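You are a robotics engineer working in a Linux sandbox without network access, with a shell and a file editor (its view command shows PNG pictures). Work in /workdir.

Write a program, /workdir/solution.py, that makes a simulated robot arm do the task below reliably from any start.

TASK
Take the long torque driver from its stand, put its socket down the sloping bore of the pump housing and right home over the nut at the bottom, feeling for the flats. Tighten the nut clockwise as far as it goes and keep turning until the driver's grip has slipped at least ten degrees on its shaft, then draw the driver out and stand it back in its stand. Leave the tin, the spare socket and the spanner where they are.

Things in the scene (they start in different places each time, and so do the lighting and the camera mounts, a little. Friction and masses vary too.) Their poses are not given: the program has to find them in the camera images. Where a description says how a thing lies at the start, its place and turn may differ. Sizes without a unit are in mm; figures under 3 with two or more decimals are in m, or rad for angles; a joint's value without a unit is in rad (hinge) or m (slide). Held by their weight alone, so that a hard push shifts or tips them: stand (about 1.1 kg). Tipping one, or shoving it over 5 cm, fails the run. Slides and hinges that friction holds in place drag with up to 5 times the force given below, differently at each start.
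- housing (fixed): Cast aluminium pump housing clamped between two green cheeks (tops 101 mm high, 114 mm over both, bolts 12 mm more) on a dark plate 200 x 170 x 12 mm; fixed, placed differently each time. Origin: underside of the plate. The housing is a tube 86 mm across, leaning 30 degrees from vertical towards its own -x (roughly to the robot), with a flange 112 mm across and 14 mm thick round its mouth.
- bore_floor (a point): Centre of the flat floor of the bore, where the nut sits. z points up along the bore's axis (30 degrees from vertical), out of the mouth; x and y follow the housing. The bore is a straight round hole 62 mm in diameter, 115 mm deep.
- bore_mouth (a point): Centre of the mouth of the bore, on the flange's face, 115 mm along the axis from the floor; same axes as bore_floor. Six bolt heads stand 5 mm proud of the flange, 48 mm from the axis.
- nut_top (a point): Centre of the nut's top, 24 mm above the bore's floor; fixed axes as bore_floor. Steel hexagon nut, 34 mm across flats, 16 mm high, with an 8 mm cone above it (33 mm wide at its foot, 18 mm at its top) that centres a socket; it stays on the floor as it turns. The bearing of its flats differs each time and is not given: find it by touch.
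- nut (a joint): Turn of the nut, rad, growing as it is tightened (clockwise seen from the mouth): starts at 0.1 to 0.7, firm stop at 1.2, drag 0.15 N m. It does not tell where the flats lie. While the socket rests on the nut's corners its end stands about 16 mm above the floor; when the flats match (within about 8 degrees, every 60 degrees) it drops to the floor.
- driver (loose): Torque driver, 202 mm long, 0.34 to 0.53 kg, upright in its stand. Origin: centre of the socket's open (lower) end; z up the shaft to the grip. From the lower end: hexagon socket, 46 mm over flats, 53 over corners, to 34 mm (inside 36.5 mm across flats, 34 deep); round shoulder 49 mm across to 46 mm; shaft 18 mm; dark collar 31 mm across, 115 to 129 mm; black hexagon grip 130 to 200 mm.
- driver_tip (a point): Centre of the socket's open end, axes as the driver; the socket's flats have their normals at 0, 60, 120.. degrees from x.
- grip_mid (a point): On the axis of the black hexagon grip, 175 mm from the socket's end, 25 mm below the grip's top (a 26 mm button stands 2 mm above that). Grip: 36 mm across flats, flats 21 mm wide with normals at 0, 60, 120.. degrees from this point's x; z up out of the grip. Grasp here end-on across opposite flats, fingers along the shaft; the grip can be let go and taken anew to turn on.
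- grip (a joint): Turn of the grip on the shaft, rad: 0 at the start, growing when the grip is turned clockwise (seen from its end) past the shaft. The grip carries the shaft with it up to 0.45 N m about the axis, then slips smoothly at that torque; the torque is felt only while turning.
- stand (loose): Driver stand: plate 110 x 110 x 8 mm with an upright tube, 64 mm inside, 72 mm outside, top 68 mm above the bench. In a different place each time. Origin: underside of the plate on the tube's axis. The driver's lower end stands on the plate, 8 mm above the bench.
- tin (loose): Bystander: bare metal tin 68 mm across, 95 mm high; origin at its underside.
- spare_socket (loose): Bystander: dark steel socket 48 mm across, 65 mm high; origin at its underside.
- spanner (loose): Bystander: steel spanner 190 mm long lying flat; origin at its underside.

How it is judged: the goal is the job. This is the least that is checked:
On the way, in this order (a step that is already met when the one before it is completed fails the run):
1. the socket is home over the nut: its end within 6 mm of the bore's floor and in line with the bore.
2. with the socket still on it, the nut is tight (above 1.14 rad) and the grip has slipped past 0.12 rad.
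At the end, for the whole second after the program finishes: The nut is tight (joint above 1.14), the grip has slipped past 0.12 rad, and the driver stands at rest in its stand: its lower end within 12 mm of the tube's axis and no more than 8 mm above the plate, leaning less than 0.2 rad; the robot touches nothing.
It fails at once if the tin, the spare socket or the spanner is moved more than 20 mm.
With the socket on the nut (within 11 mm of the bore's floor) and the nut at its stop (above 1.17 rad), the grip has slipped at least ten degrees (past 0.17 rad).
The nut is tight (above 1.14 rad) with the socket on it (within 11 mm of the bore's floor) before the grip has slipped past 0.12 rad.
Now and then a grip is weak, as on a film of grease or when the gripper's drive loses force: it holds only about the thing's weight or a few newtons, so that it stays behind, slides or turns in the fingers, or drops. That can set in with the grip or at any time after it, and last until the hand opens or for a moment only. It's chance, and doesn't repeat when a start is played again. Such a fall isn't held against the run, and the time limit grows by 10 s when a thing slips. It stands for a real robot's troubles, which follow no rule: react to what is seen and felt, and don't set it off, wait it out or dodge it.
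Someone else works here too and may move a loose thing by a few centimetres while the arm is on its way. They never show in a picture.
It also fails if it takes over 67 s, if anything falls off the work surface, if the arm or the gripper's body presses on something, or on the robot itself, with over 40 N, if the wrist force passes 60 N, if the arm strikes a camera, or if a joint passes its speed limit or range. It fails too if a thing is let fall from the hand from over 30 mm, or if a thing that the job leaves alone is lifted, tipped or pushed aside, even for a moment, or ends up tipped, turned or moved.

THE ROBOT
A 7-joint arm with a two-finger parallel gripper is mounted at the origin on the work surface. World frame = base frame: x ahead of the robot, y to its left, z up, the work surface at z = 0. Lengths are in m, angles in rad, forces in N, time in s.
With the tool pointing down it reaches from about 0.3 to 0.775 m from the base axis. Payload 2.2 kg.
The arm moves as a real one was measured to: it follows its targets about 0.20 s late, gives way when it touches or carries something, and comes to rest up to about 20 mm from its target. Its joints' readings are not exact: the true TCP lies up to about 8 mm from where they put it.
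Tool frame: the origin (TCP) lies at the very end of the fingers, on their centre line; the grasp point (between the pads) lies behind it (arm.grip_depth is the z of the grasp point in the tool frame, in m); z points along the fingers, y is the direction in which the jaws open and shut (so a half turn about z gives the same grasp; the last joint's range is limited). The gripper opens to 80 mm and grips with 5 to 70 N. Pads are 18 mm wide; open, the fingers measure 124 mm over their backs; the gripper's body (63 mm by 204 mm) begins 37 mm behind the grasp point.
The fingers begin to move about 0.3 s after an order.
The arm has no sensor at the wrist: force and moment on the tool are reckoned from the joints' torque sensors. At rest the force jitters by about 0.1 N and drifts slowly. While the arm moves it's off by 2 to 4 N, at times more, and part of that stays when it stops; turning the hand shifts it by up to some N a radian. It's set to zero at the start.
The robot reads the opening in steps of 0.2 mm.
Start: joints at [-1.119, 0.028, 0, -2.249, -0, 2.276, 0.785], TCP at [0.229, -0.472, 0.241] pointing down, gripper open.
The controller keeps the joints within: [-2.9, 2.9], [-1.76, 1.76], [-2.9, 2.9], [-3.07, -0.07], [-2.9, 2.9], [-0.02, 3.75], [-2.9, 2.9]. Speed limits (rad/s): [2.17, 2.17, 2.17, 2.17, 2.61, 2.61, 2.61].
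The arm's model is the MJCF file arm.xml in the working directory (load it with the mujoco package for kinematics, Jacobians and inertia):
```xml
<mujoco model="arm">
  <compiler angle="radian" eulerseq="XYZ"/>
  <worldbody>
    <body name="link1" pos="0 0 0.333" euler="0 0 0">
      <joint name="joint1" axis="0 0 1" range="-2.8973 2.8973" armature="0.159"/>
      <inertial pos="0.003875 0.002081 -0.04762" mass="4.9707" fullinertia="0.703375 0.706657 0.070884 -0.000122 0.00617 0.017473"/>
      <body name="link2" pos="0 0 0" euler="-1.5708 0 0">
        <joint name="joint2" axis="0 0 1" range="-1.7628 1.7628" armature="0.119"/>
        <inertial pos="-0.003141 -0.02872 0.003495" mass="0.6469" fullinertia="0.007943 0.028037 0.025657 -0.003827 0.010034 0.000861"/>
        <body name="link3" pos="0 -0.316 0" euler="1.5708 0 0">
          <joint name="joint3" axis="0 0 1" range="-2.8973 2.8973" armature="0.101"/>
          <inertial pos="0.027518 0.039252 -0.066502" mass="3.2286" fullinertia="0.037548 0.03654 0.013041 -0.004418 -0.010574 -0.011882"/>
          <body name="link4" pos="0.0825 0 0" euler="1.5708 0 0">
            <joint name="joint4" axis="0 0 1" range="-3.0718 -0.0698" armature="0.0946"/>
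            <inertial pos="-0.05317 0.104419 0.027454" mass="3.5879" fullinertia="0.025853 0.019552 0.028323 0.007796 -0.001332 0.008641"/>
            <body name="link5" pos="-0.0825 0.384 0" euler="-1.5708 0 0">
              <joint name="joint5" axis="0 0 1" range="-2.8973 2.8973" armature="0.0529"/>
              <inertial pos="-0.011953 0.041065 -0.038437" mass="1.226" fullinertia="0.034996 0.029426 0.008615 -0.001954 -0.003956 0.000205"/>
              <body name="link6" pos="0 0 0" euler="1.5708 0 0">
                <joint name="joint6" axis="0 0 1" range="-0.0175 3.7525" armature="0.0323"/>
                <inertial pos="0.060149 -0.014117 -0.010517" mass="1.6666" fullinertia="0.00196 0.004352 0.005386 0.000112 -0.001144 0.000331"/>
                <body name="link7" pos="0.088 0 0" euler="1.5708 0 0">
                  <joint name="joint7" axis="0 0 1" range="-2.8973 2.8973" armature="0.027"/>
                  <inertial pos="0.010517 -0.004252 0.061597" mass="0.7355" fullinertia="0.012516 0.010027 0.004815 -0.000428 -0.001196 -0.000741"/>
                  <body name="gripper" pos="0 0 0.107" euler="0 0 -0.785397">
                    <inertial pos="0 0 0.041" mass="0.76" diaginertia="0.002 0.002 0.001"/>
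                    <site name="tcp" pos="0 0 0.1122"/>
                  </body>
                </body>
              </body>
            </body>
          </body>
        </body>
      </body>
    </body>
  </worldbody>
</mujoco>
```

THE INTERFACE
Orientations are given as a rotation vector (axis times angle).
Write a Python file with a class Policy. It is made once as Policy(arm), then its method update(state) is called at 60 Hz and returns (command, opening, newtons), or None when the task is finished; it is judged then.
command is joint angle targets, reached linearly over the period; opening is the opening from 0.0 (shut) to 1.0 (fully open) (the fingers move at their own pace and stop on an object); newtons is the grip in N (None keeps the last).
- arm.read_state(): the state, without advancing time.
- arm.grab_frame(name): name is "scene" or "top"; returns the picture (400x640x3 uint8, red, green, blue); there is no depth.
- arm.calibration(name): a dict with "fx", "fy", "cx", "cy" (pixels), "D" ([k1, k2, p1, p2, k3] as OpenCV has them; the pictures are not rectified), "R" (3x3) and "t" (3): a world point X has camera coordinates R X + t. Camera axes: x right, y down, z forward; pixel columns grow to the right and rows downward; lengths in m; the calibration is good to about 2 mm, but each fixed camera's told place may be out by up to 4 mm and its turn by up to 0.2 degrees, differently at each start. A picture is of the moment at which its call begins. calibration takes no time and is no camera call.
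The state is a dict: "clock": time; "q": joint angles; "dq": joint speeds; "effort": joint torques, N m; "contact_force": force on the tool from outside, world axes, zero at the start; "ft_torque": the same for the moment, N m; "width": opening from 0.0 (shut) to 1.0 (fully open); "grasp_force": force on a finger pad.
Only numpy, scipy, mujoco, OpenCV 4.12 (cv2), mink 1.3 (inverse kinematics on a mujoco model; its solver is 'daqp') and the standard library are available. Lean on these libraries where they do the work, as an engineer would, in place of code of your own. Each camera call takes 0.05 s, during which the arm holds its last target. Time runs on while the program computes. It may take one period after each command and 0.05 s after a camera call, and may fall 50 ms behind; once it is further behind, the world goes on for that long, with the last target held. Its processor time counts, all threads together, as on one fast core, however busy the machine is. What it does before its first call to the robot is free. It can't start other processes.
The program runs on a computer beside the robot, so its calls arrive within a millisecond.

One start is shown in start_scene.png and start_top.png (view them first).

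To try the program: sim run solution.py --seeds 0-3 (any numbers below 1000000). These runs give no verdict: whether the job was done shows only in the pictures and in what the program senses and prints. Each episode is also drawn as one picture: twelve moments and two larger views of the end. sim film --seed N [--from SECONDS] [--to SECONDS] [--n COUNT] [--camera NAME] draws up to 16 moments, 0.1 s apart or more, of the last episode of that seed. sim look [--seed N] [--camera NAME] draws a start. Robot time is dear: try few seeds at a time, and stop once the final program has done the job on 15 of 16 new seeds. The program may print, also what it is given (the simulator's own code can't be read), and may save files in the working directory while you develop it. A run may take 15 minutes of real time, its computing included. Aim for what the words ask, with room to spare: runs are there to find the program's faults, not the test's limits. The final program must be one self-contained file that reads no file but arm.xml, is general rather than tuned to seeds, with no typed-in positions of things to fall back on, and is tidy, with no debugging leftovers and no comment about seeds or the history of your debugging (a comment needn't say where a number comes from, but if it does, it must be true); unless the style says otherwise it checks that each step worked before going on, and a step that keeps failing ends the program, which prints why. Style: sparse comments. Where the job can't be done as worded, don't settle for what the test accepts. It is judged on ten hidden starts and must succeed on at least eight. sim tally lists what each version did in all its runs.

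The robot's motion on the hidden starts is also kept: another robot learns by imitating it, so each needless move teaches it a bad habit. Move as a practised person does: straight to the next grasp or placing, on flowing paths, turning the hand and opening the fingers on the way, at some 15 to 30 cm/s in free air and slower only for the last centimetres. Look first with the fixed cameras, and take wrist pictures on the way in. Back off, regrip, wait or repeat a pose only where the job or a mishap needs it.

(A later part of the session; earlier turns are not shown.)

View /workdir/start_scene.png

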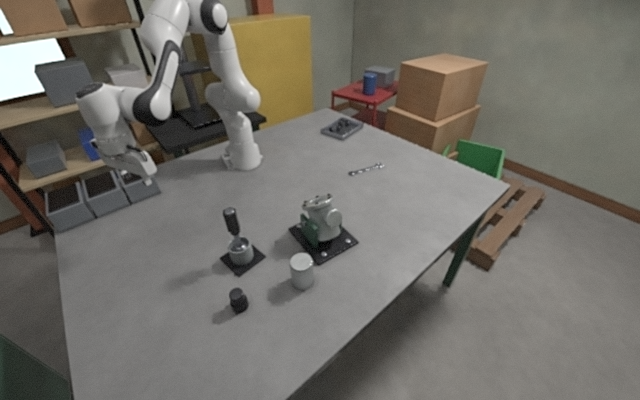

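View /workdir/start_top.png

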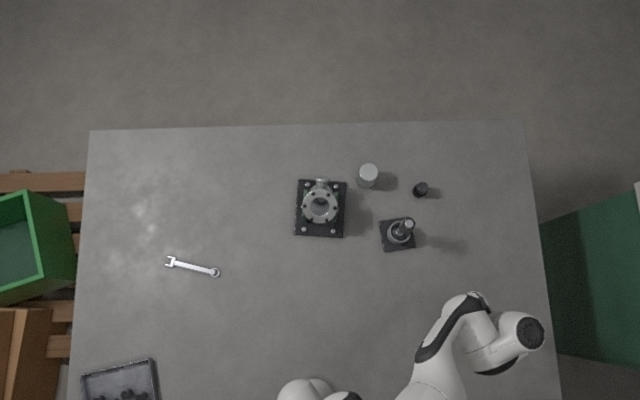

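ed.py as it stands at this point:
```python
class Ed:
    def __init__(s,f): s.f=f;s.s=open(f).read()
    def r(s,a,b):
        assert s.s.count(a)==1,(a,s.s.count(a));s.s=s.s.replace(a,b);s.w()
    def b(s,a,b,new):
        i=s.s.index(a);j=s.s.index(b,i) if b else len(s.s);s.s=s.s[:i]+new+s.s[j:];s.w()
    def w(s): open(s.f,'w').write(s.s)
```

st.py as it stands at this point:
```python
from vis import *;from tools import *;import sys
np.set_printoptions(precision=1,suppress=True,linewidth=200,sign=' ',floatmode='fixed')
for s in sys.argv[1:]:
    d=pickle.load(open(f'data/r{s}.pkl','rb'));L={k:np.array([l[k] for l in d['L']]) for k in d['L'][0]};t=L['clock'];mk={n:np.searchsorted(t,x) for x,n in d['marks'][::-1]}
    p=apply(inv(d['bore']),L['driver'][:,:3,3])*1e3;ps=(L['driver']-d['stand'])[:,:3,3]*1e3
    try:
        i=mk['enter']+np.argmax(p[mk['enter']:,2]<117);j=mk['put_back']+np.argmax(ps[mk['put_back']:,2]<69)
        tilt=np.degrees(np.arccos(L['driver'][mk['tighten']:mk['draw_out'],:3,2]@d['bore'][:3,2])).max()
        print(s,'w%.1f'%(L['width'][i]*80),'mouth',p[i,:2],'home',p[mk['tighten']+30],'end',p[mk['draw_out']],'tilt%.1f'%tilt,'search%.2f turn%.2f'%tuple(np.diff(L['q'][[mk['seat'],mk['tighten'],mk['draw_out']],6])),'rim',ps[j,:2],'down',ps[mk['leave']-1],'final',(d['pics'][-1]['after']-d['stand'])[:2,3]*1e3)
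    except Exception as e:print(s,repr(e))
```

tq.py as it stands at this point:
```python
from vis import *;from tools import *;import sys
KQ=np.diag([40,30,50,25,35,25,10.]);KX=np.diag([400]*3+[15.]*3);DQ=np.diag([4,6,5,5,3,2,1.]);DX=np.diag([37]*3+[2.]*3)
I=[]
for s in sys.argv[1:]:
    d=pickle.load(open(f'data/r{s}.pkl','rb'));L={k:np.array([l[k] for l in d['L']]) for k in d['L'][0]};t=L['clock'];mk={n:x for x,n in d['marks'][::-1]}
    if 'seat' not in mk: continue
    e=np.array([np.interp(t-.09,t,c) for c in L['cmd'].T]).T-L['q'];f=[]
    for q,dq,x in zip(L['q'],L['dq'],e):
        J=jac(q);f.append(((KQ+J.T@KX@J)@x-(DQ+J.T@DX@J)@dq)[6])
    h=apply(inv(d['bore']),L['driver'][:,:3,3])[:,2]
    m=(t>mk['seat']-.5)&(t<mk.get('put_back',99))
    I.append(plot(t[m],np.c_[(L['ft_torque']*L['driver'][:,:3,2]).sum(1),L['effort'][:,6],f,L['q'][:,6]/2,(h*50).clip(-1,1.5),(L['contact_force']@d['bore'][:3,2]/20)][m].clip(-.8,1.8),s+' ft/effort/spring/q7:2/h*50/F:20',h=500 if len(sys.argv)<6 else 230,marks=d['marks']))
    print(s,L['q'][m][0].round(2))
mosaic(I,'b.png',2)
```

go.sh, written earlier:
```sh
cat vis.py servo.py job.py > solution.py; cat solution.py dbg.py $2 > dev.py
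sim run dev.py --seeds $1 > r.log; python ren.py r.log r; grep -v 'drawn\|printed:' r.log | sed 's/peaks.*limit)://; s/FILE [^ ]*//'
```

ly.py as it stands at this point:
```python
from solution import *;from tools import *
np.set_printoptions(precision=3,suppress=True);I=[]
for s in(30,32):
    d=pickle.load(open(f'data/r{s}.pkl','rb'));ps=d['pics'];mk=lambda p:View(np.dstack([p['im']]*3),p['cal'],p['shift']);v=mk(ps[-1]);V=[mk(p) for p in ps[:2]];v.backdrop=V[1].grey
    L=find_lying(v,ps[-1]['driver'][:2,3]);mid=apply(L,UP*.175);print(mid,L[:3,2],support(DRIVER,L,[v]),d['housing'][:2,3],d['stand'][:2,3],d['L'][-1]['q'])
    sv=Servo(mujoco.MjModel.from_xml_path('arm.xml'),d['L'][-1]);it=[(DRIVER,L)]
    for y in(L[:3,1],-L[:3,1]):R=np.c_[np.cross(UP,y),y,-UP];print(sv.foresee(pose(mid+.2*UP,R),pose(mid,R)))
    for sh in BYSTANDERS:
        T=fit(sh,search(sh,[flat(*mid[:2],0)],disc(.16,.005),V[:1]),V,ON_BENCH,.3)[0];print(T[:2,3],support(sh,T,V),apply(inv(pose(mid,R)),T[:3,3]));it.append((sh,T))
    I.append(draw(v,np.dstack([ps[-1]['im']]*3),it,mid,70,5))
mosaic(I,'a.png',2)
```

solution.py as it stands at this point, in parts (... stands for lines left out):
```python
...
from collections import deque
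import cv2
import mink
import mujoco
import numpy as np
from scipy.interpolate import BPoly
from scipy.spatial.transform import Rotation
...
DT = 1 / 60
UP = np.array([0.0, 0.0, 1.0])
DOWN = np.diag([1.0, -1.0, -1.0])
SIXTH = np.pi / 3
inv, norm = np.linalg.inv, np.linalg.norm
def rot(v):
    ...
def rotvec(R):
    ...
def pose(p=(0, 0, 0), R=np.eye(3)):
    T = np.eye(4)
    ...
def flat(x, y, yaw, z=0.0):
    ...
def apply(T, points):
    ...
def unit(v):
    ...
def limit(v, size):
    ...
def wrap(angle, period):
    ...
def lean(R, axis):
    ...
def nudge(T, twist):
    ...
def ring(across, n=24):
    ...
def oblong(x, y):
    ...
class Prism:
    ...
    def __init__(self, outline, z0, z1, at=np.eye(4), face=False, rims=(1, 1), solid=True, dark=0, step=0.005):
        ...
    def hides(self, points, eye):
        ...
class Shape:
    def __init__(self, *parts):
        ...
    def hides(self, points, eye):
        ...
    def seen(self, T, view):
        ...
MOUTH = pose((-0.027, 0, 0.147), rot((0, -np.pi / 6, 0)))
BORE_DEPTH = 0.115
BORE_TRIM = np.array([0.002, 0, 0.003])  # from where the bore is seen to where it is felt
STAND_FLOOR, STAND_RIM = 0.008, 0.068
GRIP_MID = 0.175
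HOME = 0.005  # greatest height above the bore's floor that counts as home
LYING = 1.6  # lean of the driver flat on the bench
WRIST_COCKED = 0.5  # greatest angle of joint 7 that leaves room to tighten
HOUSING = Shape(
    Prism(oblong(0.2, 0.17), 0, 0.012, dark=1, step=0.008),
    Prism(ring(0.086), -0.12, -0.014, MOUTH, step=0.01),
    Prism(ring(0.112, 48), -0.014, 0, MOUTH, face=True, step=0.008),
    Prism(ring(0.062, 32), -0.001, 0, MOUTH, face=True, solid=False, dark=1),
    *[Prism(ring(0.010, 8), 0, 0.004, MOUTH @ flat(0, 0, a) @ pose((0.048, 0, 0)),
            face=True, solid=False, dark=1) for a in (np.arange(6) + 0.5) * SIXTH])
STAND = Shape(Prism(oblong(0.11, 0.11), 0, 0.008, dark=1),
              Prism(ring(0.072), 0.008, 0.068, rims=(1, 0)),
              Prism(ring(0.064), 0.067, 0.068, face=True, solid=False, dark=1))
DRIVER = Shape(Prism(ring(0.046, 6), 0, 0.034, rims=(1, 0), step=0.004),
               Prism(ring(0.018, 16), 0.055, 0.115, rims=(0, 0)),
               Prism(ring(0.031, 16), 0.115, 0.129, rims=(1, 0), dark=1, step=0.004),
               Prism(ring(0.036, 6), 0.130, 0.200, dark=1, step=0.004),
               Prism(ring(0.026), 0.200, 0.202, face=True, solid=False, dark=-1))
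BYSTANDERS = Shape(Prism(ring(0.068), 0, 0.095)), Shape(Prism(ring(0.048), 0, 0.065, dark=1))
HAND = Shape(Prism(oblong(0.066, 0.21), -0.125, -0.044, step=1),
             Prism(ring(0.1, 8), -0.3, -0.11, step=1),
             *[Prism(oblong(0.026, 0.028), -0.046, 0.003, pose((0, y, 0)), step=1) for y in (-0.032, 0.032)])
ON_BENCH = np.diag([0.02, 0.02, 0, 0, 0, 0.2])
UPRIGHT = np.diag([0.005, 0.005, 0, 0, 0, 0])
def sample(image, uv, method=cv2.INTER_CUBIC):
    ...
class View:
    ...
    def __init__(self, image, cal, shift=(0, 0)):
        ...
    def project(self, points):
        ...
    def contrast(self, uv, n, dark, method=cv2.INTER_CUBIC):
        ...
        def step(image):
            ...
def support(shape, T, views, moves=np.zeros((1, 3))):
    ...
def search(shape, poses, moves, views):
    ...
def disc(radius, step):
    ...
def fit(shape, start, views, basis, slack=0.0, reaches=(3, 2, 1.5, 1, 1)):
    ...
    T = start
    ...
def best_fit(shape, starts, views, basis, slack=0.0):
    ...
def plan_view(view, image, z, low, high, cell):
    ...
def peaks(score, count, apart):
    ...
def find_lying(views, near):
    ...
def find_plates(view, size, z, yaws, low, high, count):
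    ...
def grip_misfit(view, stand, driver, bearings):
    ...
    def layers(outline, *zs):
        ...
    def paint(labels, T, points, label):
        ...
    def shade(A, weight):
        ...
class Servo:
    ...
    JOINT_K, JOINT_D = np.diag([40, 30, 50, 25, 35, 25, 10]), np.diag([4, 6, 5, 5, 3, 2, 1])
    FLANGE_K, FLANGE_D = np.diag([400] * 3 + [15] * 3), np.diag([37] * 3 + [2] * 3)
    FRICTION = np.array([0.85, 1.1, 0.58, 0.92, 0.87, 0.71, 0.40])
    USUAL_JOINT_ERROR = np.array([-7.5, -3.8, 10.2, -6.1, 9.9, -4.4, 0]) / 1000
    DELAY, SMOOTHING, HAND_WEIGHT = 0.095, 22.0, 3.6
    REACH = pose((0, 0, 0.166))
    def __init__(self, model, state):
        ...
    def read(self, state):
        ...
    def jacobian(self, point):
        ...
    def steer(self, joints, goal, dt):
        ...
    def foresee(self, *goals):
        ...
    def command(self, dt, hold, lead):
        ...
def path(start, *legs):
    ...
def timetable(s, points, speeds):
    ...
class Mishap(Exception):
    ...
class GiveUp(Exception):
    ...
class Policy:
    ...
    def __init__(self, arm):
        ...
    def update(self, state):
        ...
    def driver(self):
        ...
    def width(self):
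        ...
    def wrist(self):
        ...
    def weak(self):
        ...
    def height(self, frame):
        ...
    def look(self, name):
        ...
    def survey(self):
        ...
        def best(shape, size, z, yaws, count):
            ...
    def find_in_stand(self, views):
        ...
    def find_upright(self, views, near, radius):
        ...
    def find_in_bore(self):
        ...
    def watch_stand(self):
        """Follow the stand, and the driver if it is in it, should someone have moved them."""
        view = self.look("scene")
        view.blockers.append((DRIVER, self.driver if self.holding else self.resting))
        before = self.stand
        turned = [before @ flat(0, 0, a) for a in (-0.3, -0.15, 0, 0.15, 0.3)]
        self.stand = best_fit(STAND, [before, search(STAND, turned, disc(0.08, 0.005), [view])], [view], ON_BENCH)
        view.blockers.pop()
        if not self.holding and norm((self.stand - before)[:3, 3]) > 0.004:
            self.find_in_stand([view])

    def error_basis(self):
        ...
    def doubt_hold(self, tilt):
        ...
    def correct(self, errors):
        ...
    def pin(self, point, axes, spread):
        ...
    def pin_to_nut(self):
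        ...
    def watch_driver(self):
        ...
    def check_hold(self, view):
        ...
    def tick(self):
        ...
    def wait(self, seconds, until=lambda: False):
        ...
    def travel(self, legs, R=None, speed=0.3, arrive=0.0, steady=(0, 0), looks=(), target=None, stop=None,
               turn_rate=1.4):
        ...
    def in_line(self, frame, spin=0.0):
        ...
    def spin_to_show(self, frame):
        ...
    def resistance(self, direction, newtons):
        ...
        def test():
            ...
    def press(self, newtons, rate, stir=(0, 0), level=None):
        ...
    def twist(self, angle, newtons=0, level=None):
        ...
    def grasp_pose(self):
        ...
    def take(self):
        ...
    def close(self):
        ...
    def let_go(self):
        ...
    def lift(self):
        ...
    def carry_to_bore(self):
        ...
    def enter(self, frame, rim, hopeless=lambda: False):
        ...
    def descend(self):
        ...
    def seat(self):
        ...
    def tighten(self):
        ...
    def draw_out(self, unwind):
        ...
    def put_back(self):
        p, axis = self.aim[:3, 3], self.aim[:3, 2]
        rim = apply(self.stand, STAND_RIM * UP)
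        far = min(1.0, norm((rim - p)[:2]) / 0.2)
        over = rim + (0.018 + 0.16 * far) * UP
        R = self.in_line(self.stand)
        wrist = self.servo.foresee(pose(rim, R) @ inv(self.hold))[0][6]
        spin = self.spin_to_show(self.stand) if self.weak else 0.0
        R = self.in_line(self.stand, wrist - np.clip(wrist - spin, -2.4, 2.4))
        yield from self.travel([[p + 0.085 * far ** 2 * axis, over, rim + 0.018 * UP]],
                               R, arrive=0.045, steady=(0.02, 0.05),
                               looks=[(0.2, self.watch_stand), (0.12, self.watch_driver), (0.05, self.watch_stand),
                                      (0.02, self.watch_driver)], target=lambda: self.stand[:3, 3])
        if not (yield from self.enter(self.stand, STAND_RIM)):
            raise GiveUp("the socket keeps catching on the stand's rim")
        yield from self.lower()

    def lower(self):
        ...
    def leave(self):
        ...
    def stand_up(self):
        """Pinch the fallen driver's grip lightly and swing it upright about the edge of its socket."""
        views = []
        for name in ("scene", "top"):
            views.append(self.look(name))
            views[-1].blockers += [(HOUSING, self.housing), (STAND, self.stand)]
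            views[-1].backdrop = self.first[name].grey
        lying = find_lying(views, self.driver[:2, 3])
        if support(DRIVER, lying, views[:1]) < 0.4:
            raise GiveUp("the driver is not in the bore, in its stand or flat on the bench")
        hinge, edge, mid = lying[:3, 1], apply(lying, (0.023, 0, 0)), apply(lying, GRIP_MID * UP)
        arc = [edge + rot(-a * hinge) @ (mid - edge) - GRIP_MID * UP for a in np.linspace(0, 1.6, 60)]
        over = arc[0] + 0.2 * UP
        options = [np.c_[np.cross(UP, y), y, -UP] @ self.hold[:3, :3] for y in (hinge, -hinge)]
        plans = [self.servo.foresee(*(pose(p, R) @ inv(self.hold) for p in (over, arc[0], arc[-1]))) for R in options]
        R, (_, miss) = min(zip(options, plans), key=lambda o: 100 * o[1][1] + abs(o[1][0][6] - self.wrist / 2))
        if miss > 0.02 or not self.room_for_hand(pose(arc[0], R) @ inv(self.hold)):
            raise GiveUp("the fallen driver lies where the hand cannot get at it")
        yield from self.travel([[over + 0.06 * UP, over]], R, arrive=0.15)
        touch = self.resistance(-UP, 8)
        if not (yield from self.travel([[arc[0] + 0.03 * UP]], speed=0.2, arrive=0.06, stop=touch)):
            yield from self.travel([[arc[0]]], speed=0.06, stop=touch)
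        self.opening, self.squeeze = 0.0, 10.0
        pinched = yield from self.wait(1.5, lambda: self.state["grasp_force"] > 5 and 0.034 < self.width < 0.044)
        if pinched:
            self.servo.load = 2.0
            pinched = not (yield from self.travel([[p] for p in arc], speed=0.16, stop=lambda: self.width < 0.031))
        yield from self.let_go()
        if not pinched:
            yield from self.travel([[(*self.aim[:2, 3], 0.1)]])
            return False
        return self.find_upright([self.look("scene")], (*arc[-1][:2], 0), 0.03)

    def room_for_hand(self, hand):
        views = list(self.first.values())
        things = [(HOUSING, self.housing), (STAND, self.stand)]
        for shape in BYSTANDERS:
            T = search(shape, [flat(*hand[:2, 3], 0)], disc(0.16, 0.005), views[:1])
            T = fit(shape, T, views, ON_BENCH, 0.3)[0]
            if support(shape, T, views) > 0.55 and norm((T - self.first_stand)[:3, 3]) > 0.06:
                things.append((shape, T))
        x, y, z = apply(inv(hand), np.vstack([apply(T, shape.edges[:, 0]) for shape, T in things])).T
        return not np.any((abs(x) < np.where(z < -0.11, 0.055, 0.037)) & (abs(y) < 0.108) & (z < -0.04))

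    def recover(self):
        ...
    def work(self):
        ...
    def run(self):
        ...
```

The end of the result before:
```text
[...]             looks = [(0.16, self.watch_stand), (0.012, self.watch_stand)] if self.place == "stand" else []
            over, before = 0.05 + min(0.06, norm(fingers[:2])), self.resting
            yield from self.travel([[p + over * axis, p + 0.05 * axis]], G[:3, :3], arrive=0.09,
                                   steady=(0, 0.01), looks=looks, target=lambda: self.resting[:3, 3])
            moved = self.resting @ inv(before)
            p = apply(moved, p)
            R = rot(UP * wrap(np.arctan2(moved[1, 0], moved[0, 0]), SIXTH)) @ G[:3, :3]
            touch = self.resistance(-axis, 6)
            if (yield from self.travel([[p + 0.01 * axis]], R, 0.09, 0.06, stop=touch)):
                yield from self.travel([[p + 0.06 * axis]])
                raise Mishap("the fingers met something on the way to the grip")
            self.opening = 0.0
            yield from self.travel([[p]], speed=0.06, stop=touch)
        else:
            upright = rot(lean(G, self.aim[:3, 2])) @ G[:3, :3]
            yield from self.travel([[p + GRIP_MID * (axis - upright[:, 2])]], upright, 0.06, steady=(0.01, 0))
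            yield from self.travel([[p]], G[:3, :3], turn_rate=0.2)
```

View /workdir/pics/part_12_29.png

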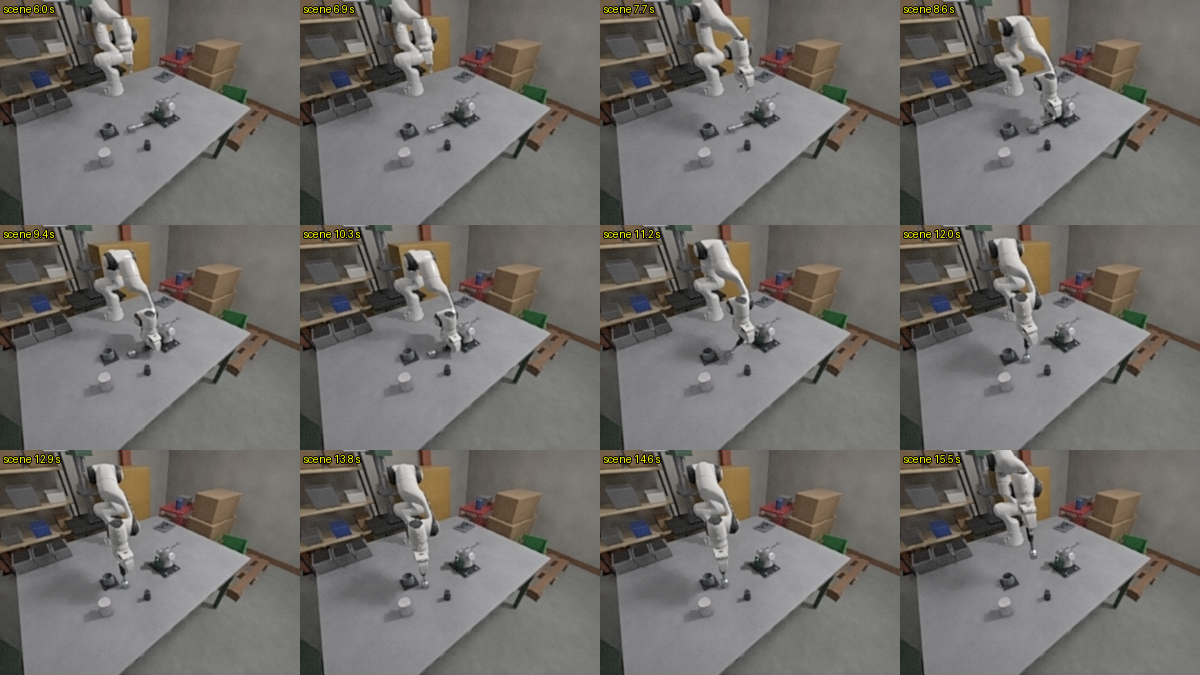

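```bash
cd /workdir; python - <<'E'
from ed import Ed
e=Ed('job.py')
e.r('''        if not (yield from self.enter(self.stand, STAND_RIM)):
            raise GiveUp("the socket keeps catching on the stand's rim")
        yield from self.lower()
''','''        for _ in range(2):
            if (yield from self.enter(self.stand, STAND_RIM, self.watch_stand)):
                return (yield from self.lower())
            yield from self.travel([[(*self.aim[:2, 3], STAND_RIM + 0.018)]])
        raise GiveUp("the socket keeps catching on the stand's rim")
''')
e.r('''        if not self.holding and norm((self.stand - before)[:3, 3]) > 0.004:
            self.find_in_stand([view])
''','''        moved = norm((self.stand - before)[:3, 3]) > 0.004
        if moved and not self.holding:
            self.find_in_stand([view])
        return moved
''')
e.r('should someone have moved them."""','should someone have moved them; True if so."""')
e.r('np.linspace(0, 1.6, 60)','np.linspace(0, LYING, 60)')
e.s=e.s.replace('hopeless','call_off');e.w()
E
cat vis.py servo.py job.py > solution.py
sed -i 's/(30,32)/(32,33)/; s/ps\[-1\]/ps[-2]/g; s/L=find_lying(v,/w=mk(ps[-1]);w.backdrop=V[0].grey;w.blockers=v.blockers=[(HAND,ps[-1]["hand"])];L=find_lying([v,w],/' ly.py; python ly.py
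```

View /workdir/a.png

```text
[ 0.698 -0.084  0.019] [ 0.992 -0.125 -0.029] [0.573] [0.571 0.148] [ 0.51  -0.157] [-0.292  0.025 -0.011 -2.174 -0.005  2.199 -0.335]
(array([-0.18 ,  0.888,  0.071, -1.524, -0.082,  2.409, -2.305]), np.float64(0.00021544743482147764))
(array([-0.088,  0.887, -0.039, -1.524,  0.045,  2.411,  0.765]), np.float64(0.00011572123571268167))
[ 0.737 -0.185] [0.429] [0.052 0.095 0.019]
[ 0.535 -0.113] [0.439] [-0.158  0.049  0.019]
[ 0.614 -0.237  0.019] [ 0.559 -0.829 -0.029] [0.669] [0.578 0.13 ] [ 0.487 -0.254] [-0.447  0.    -0.01  -2.105 -0.005  2.114  0.527]
(array([-0.396,  0.771,  0.029, -1.75 , -0.034,  2.52 , -1.725]), np.float64(9.394314279437476e-05))
(array([-0.357,  0.771, -0.012, -1.75 ,  0.014,  2.521,  1.386]), np.float64(3.809146034385983e-05))
[ 0.487 -0.252] [0.528] [-0.059  0.114  0.019]
[ 0.615 -0.33 ] [0.643] [0.078 0.051 0.019]
```

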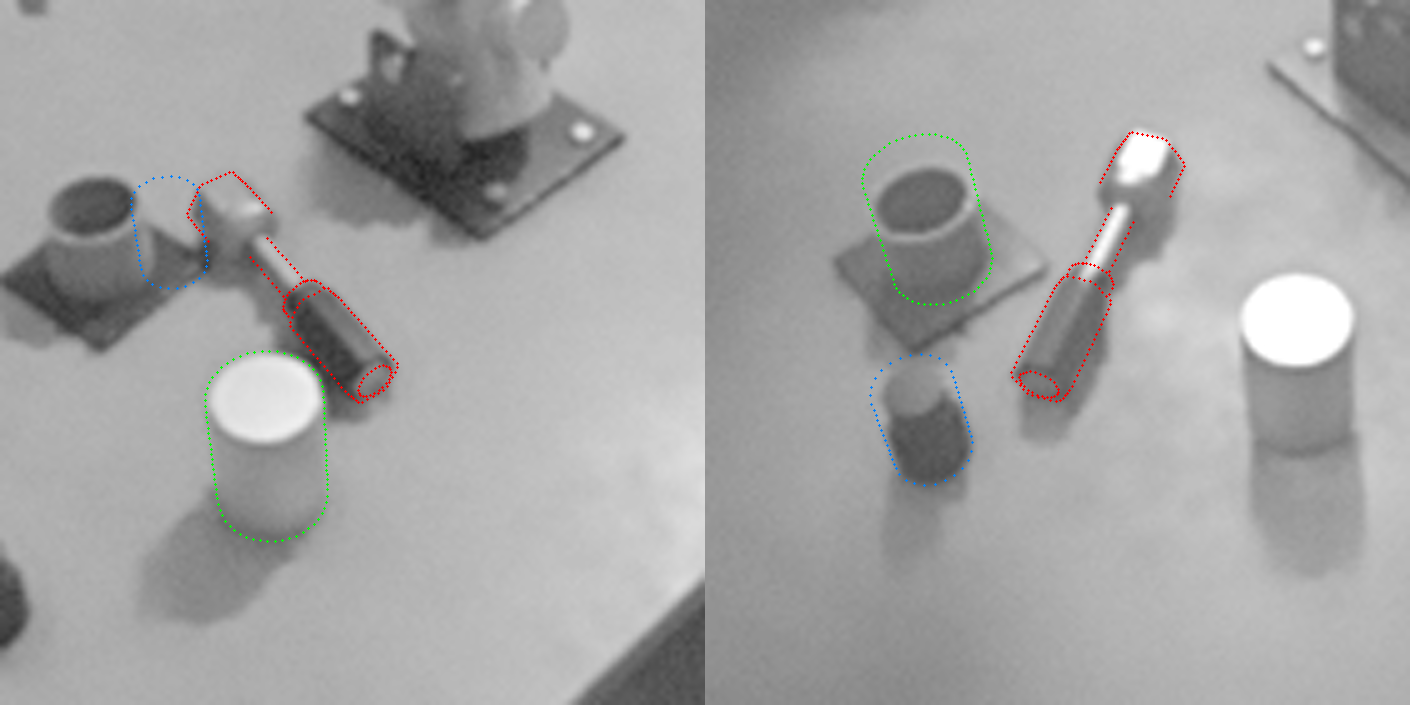

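```bash
cd /workdir; python - <<'E'
from ed import Ed
e=Ed('job.py')
e.r('''            if support(shape, T, views) > 0.55 and norm((T - self.first_stand)[:3, 3]) > 0.06:''','''            apart = norm((T - self.first_stand)[:3, 3]) > 0.07 and norm((T - self.housing)[:3, 3]) > 0.11
            if apart and support(shape, T, views) > 0.4:''')
E
cat vis.py servo.py job.py > solution.py; sim run solution.py --seeds 100-107 | grep -v printed | sed 's/peaks.*limit)://'
```

```text
seed 100: ran (18.22 s, 0.23 s of it while the program computed)
   {'wrist_N': 11.75, 'joint_speed': 0.55}
    Done: the nut is tight and the driver is back in its stand.
seed 101: ran (20.24 s, 0.21 s of it while the program computed)
   {'wrist_N': 14.8, 'joint_speed': 0.43}
    Done: the nut is tight and the driver is back in its stand.
seed 102: ran (18.12 s, 0.22 s of it while the program computed)
   {'wrist_N': 7.87, 'joint_speed': 0.49}
    Done: the nut is tight and the driver is back in its stand.
seed 103: ran (18.71 s, 0.23 s of it while the program computed)
   {'wrist_N': 10.46, 'joint_speed': 0.51}
    Done: the nut is tight and the driver is back in its stand.
seed 104: ran (19.25 s, 0.2 s of it while the program computed)
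   {'wrist_N': 20.94, 'joint_speed': 0.51}
    Done: the nut is tight and the driver is back in its stand.
seed 105: ran (18.82 s, 0.21 s of it while the program computed)
   {'wrist_N': 14.66, 'joint_speed': 0.38}
    Done: the nut is tight and the driver is back in its stand.
seed 106: ran (18.52 s, 0.21 s of it while the program computed)
   {'wrist_N': 9.89, 'joint_speed': 0.43}
    Done: the nut is tight and the driver is back in its stand.
seed 107: ran (19.72 s, 0.21 s of it while the program computed)
   {'wrist_N': 11.17, 'joint_speed': 0.38}
    Done: the nut is tight and the driver is back in its stand.
seed 100 drawn, picture: /workdir/pics/film_84_100.png
seed 101 drawn, picture: /workdir/pics/film_84_101.png
seed 102 drawn, picture: /workdir/pics/film_84_102.png
seed 103 drawn, picture: /workdir/pics/film_84_103.png
seed 104 drawn, picture: /workdir/pics/film_84_104.png
seed 105 drawn, picture: /workdir/pics/film_84_105.png
seed 106 drawn, picture: /workdir/pics/film_84_106.png
seed 107 drawn, picture: /workdir/pics/film_84_107.png
8 run
```

```bash
cd /workdir; sim run solution.py --seeds 108-115 | grep -v 'printed\|drawn' | sed 's/peaks.*limit)://'
```

View /workdir/pics/film_84_104.png

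```text
seed 108: ran (18.61 s, 0.21 s of it while the program computed)
   {'wrist_N': 13.25, 'joint_speed': 0.44}
    Done: the nut is tight and the driver is back in its stand.
seed 109: ran (18.62 s, 0.21 s of it while the program computed)
   {'wrist_N': 11.33, 'joint_speed': 0.5}
    Done: the nut is tight and the driver is back in its stand.
seed 110: ran (21.82 s, 0.2 s of it while the program computed)
   {'wrist_N': 13.79, 'joint_speed': 0.48}
    Done: the nut is tight and the driver is back in its stand.
seed 111: ran (19.33 s, 0.22 s of it while the program computed)
   {'wrist_N': 15.85, 'joint_speed': 0.51}
    Done: the nut is tight and the driver is back in its stand.
seed 112: ran (19.98 s, 0.2 s of it while the program computed)
   {'wrist_N': 13.59, 'joint_speed': 0.48}
    Done: the nut is tight and the driver is back in its stand.
seed 113: ran (19.57 s, 0.22 s of it while the program computed)
   {'wrist_N': 14.7, 'joint_speed': 0.55}
    Done: the nut is tight and the driver is back in its stand.
seed 114: ran (17.53 s, 0.22 s of it while the program computed)
   {'wrist_N': 7.79, 'joint_speed': 0.48}
    Done: the nut is tight and the driver is back in its stand.
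seed 115: ran (18.25 s, 0.2 s of it while the program computed)
   {'wrist_N': 7.86, 'joint_speed': 0.41}
    The driver is back in its stand, but the nut's stop was not felt: it may not be tight.
8 run
```

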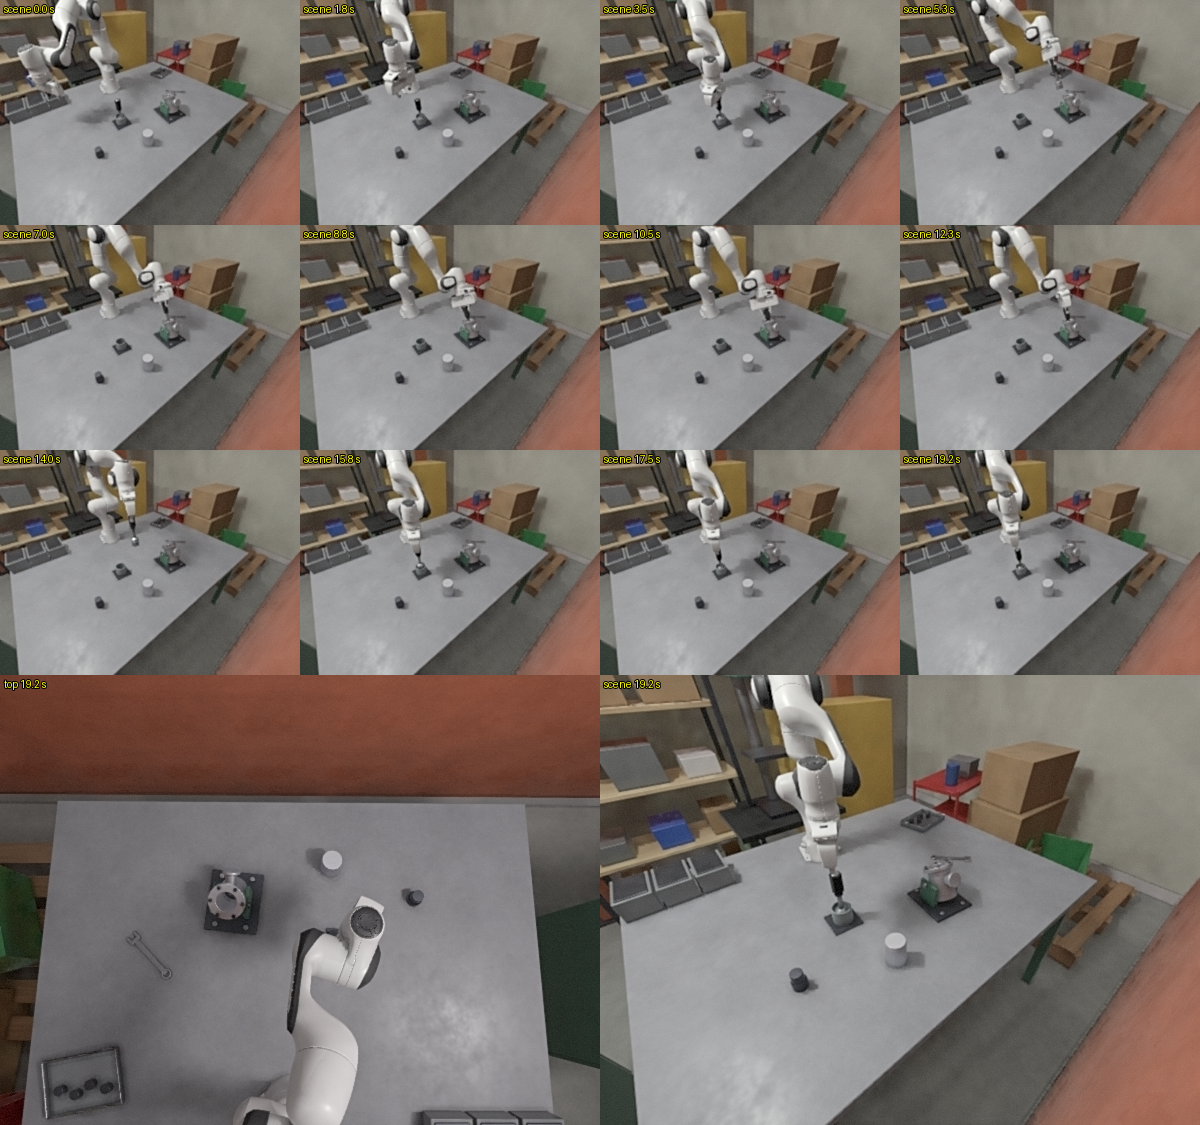

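```bash
cd /workdir; md5sum solution.py; sh go.sh 115; md5sum solution.py; python st.py 115; python tq.py 115 15; sim tally solution.py | tail -8; grep -n 'seed\|pickle\|P\[' solution.py; wc -l solution.py
```

View /workdir/b.png

```text
ed42c7e76b7926eddcb5f6847d4d44e5  solution.py
seed 115: ran (18.37 s, 0.27 s of it while the program computed)
   {'wrist_N': 7.66, 'joint_speed': 0.41}
    The driver is back in its stand, but the nut's stop was not felt: it may not be tight.
     take@0.0 close@2.4 lift@3.0 carry_to_bore@3.5 enter@5.4 descend@6.2 seat@7.3 twist@7.9 tighten@8.5 draw_out@10.7 twist@10.7 put_back@11.8 enter@13.8 lower@14.6 leave@15.6
    stand moved [ 2.2 -1.2] min grip 69
1 run
ed42c7e76b7926eddcb5f6847d4d44e5  solution.py
115 w35.4 mouth [-1.3 -0.3] home [ 0.3 -0.8  0.4] end [ 0.6 -0.2  0.3] tilt0.8 search-0.19 turn1.77 rim [-0.3 -0.8] down [ 1.0 -1.5  7.6] final [-1.1  0.5]
115 [ 0.28 -0.09 -0.03 -2.6   0.51  3.03  0.02]
15 [ 0.39 -0.   -0.   -2.42 -0.81  2.76  0.37]
version 22, dev.py: 1 runs, on seeds 31; peak wrist force 14 N, highest fall 0 mm, largest shift of a thing to be left alone 0 mm
version 23, dev.py: 2 runs, on seeds 28-29; peak wrist force 6 N, highest fall 87 mm, largest shift of a thing to be left alone 0 mm
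version 24, dev.py: 2 runs, on seeds 30,32; peak wrist force 16 N, highest fall 167 mm, largest shift of a thing to be left alone 0 mm
version 25, dev.py: 2 runs, on seeds 28-29; peak wrist force 15 N, highest fall 87 mm, largest shift of a thing to be left alone 0 mm
version 26, dev.py: 2 runs, on seeds 30,32; peak wrist force 16 N, highest fall 181 mm, largest shift of a thing to be left alone 0 mm
version 27, dev.py: 2 runs, on seeds 32-33; peak wrist force 16 N, highest fall 171 mm, largest shift of a thing to be left alone 0 mm
version 28, solution.py as it stands: 16 runs, on seeds 100-115; peak wrist force 21 N, highest fall 0 mm, largest shift of a thing to be left alone 0 mm
version 29, dev.py: 1 runs, on seeds 115; peak wrist force 8 N, highest fall 0 mm, largest shift of a thing to be left alone 0 mm
1073 solution.py
```

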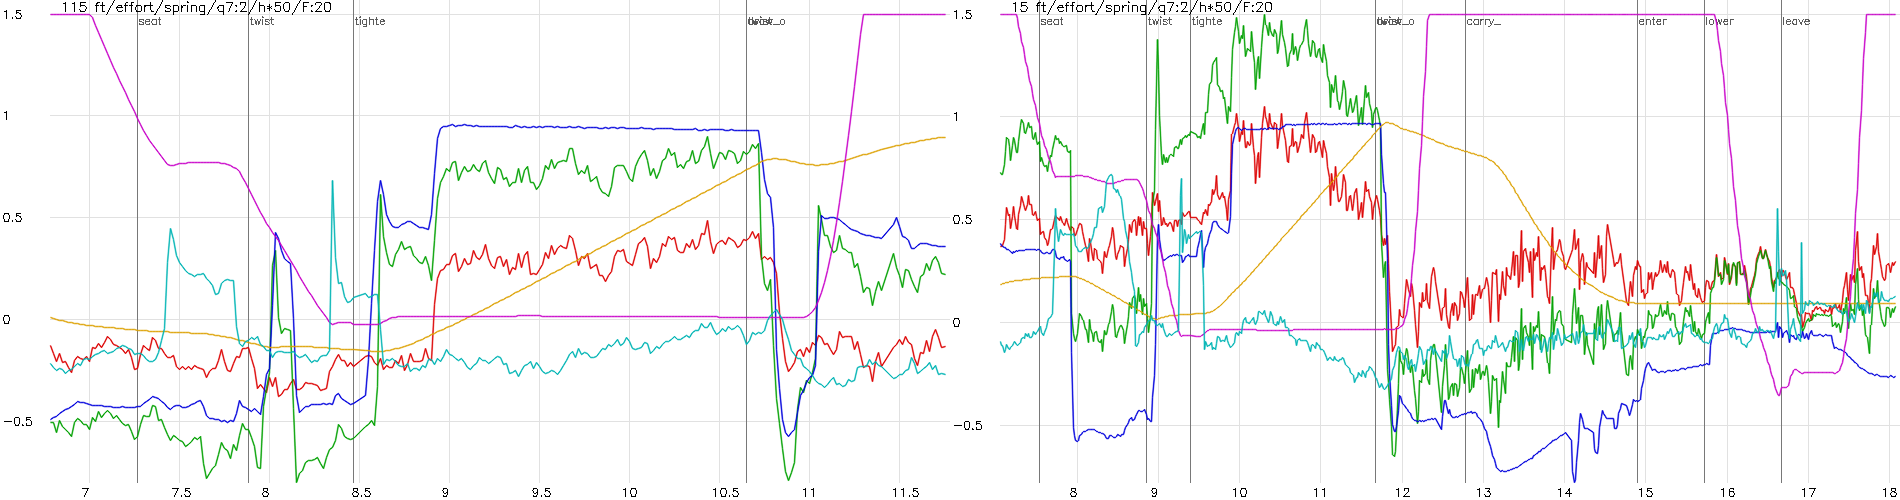

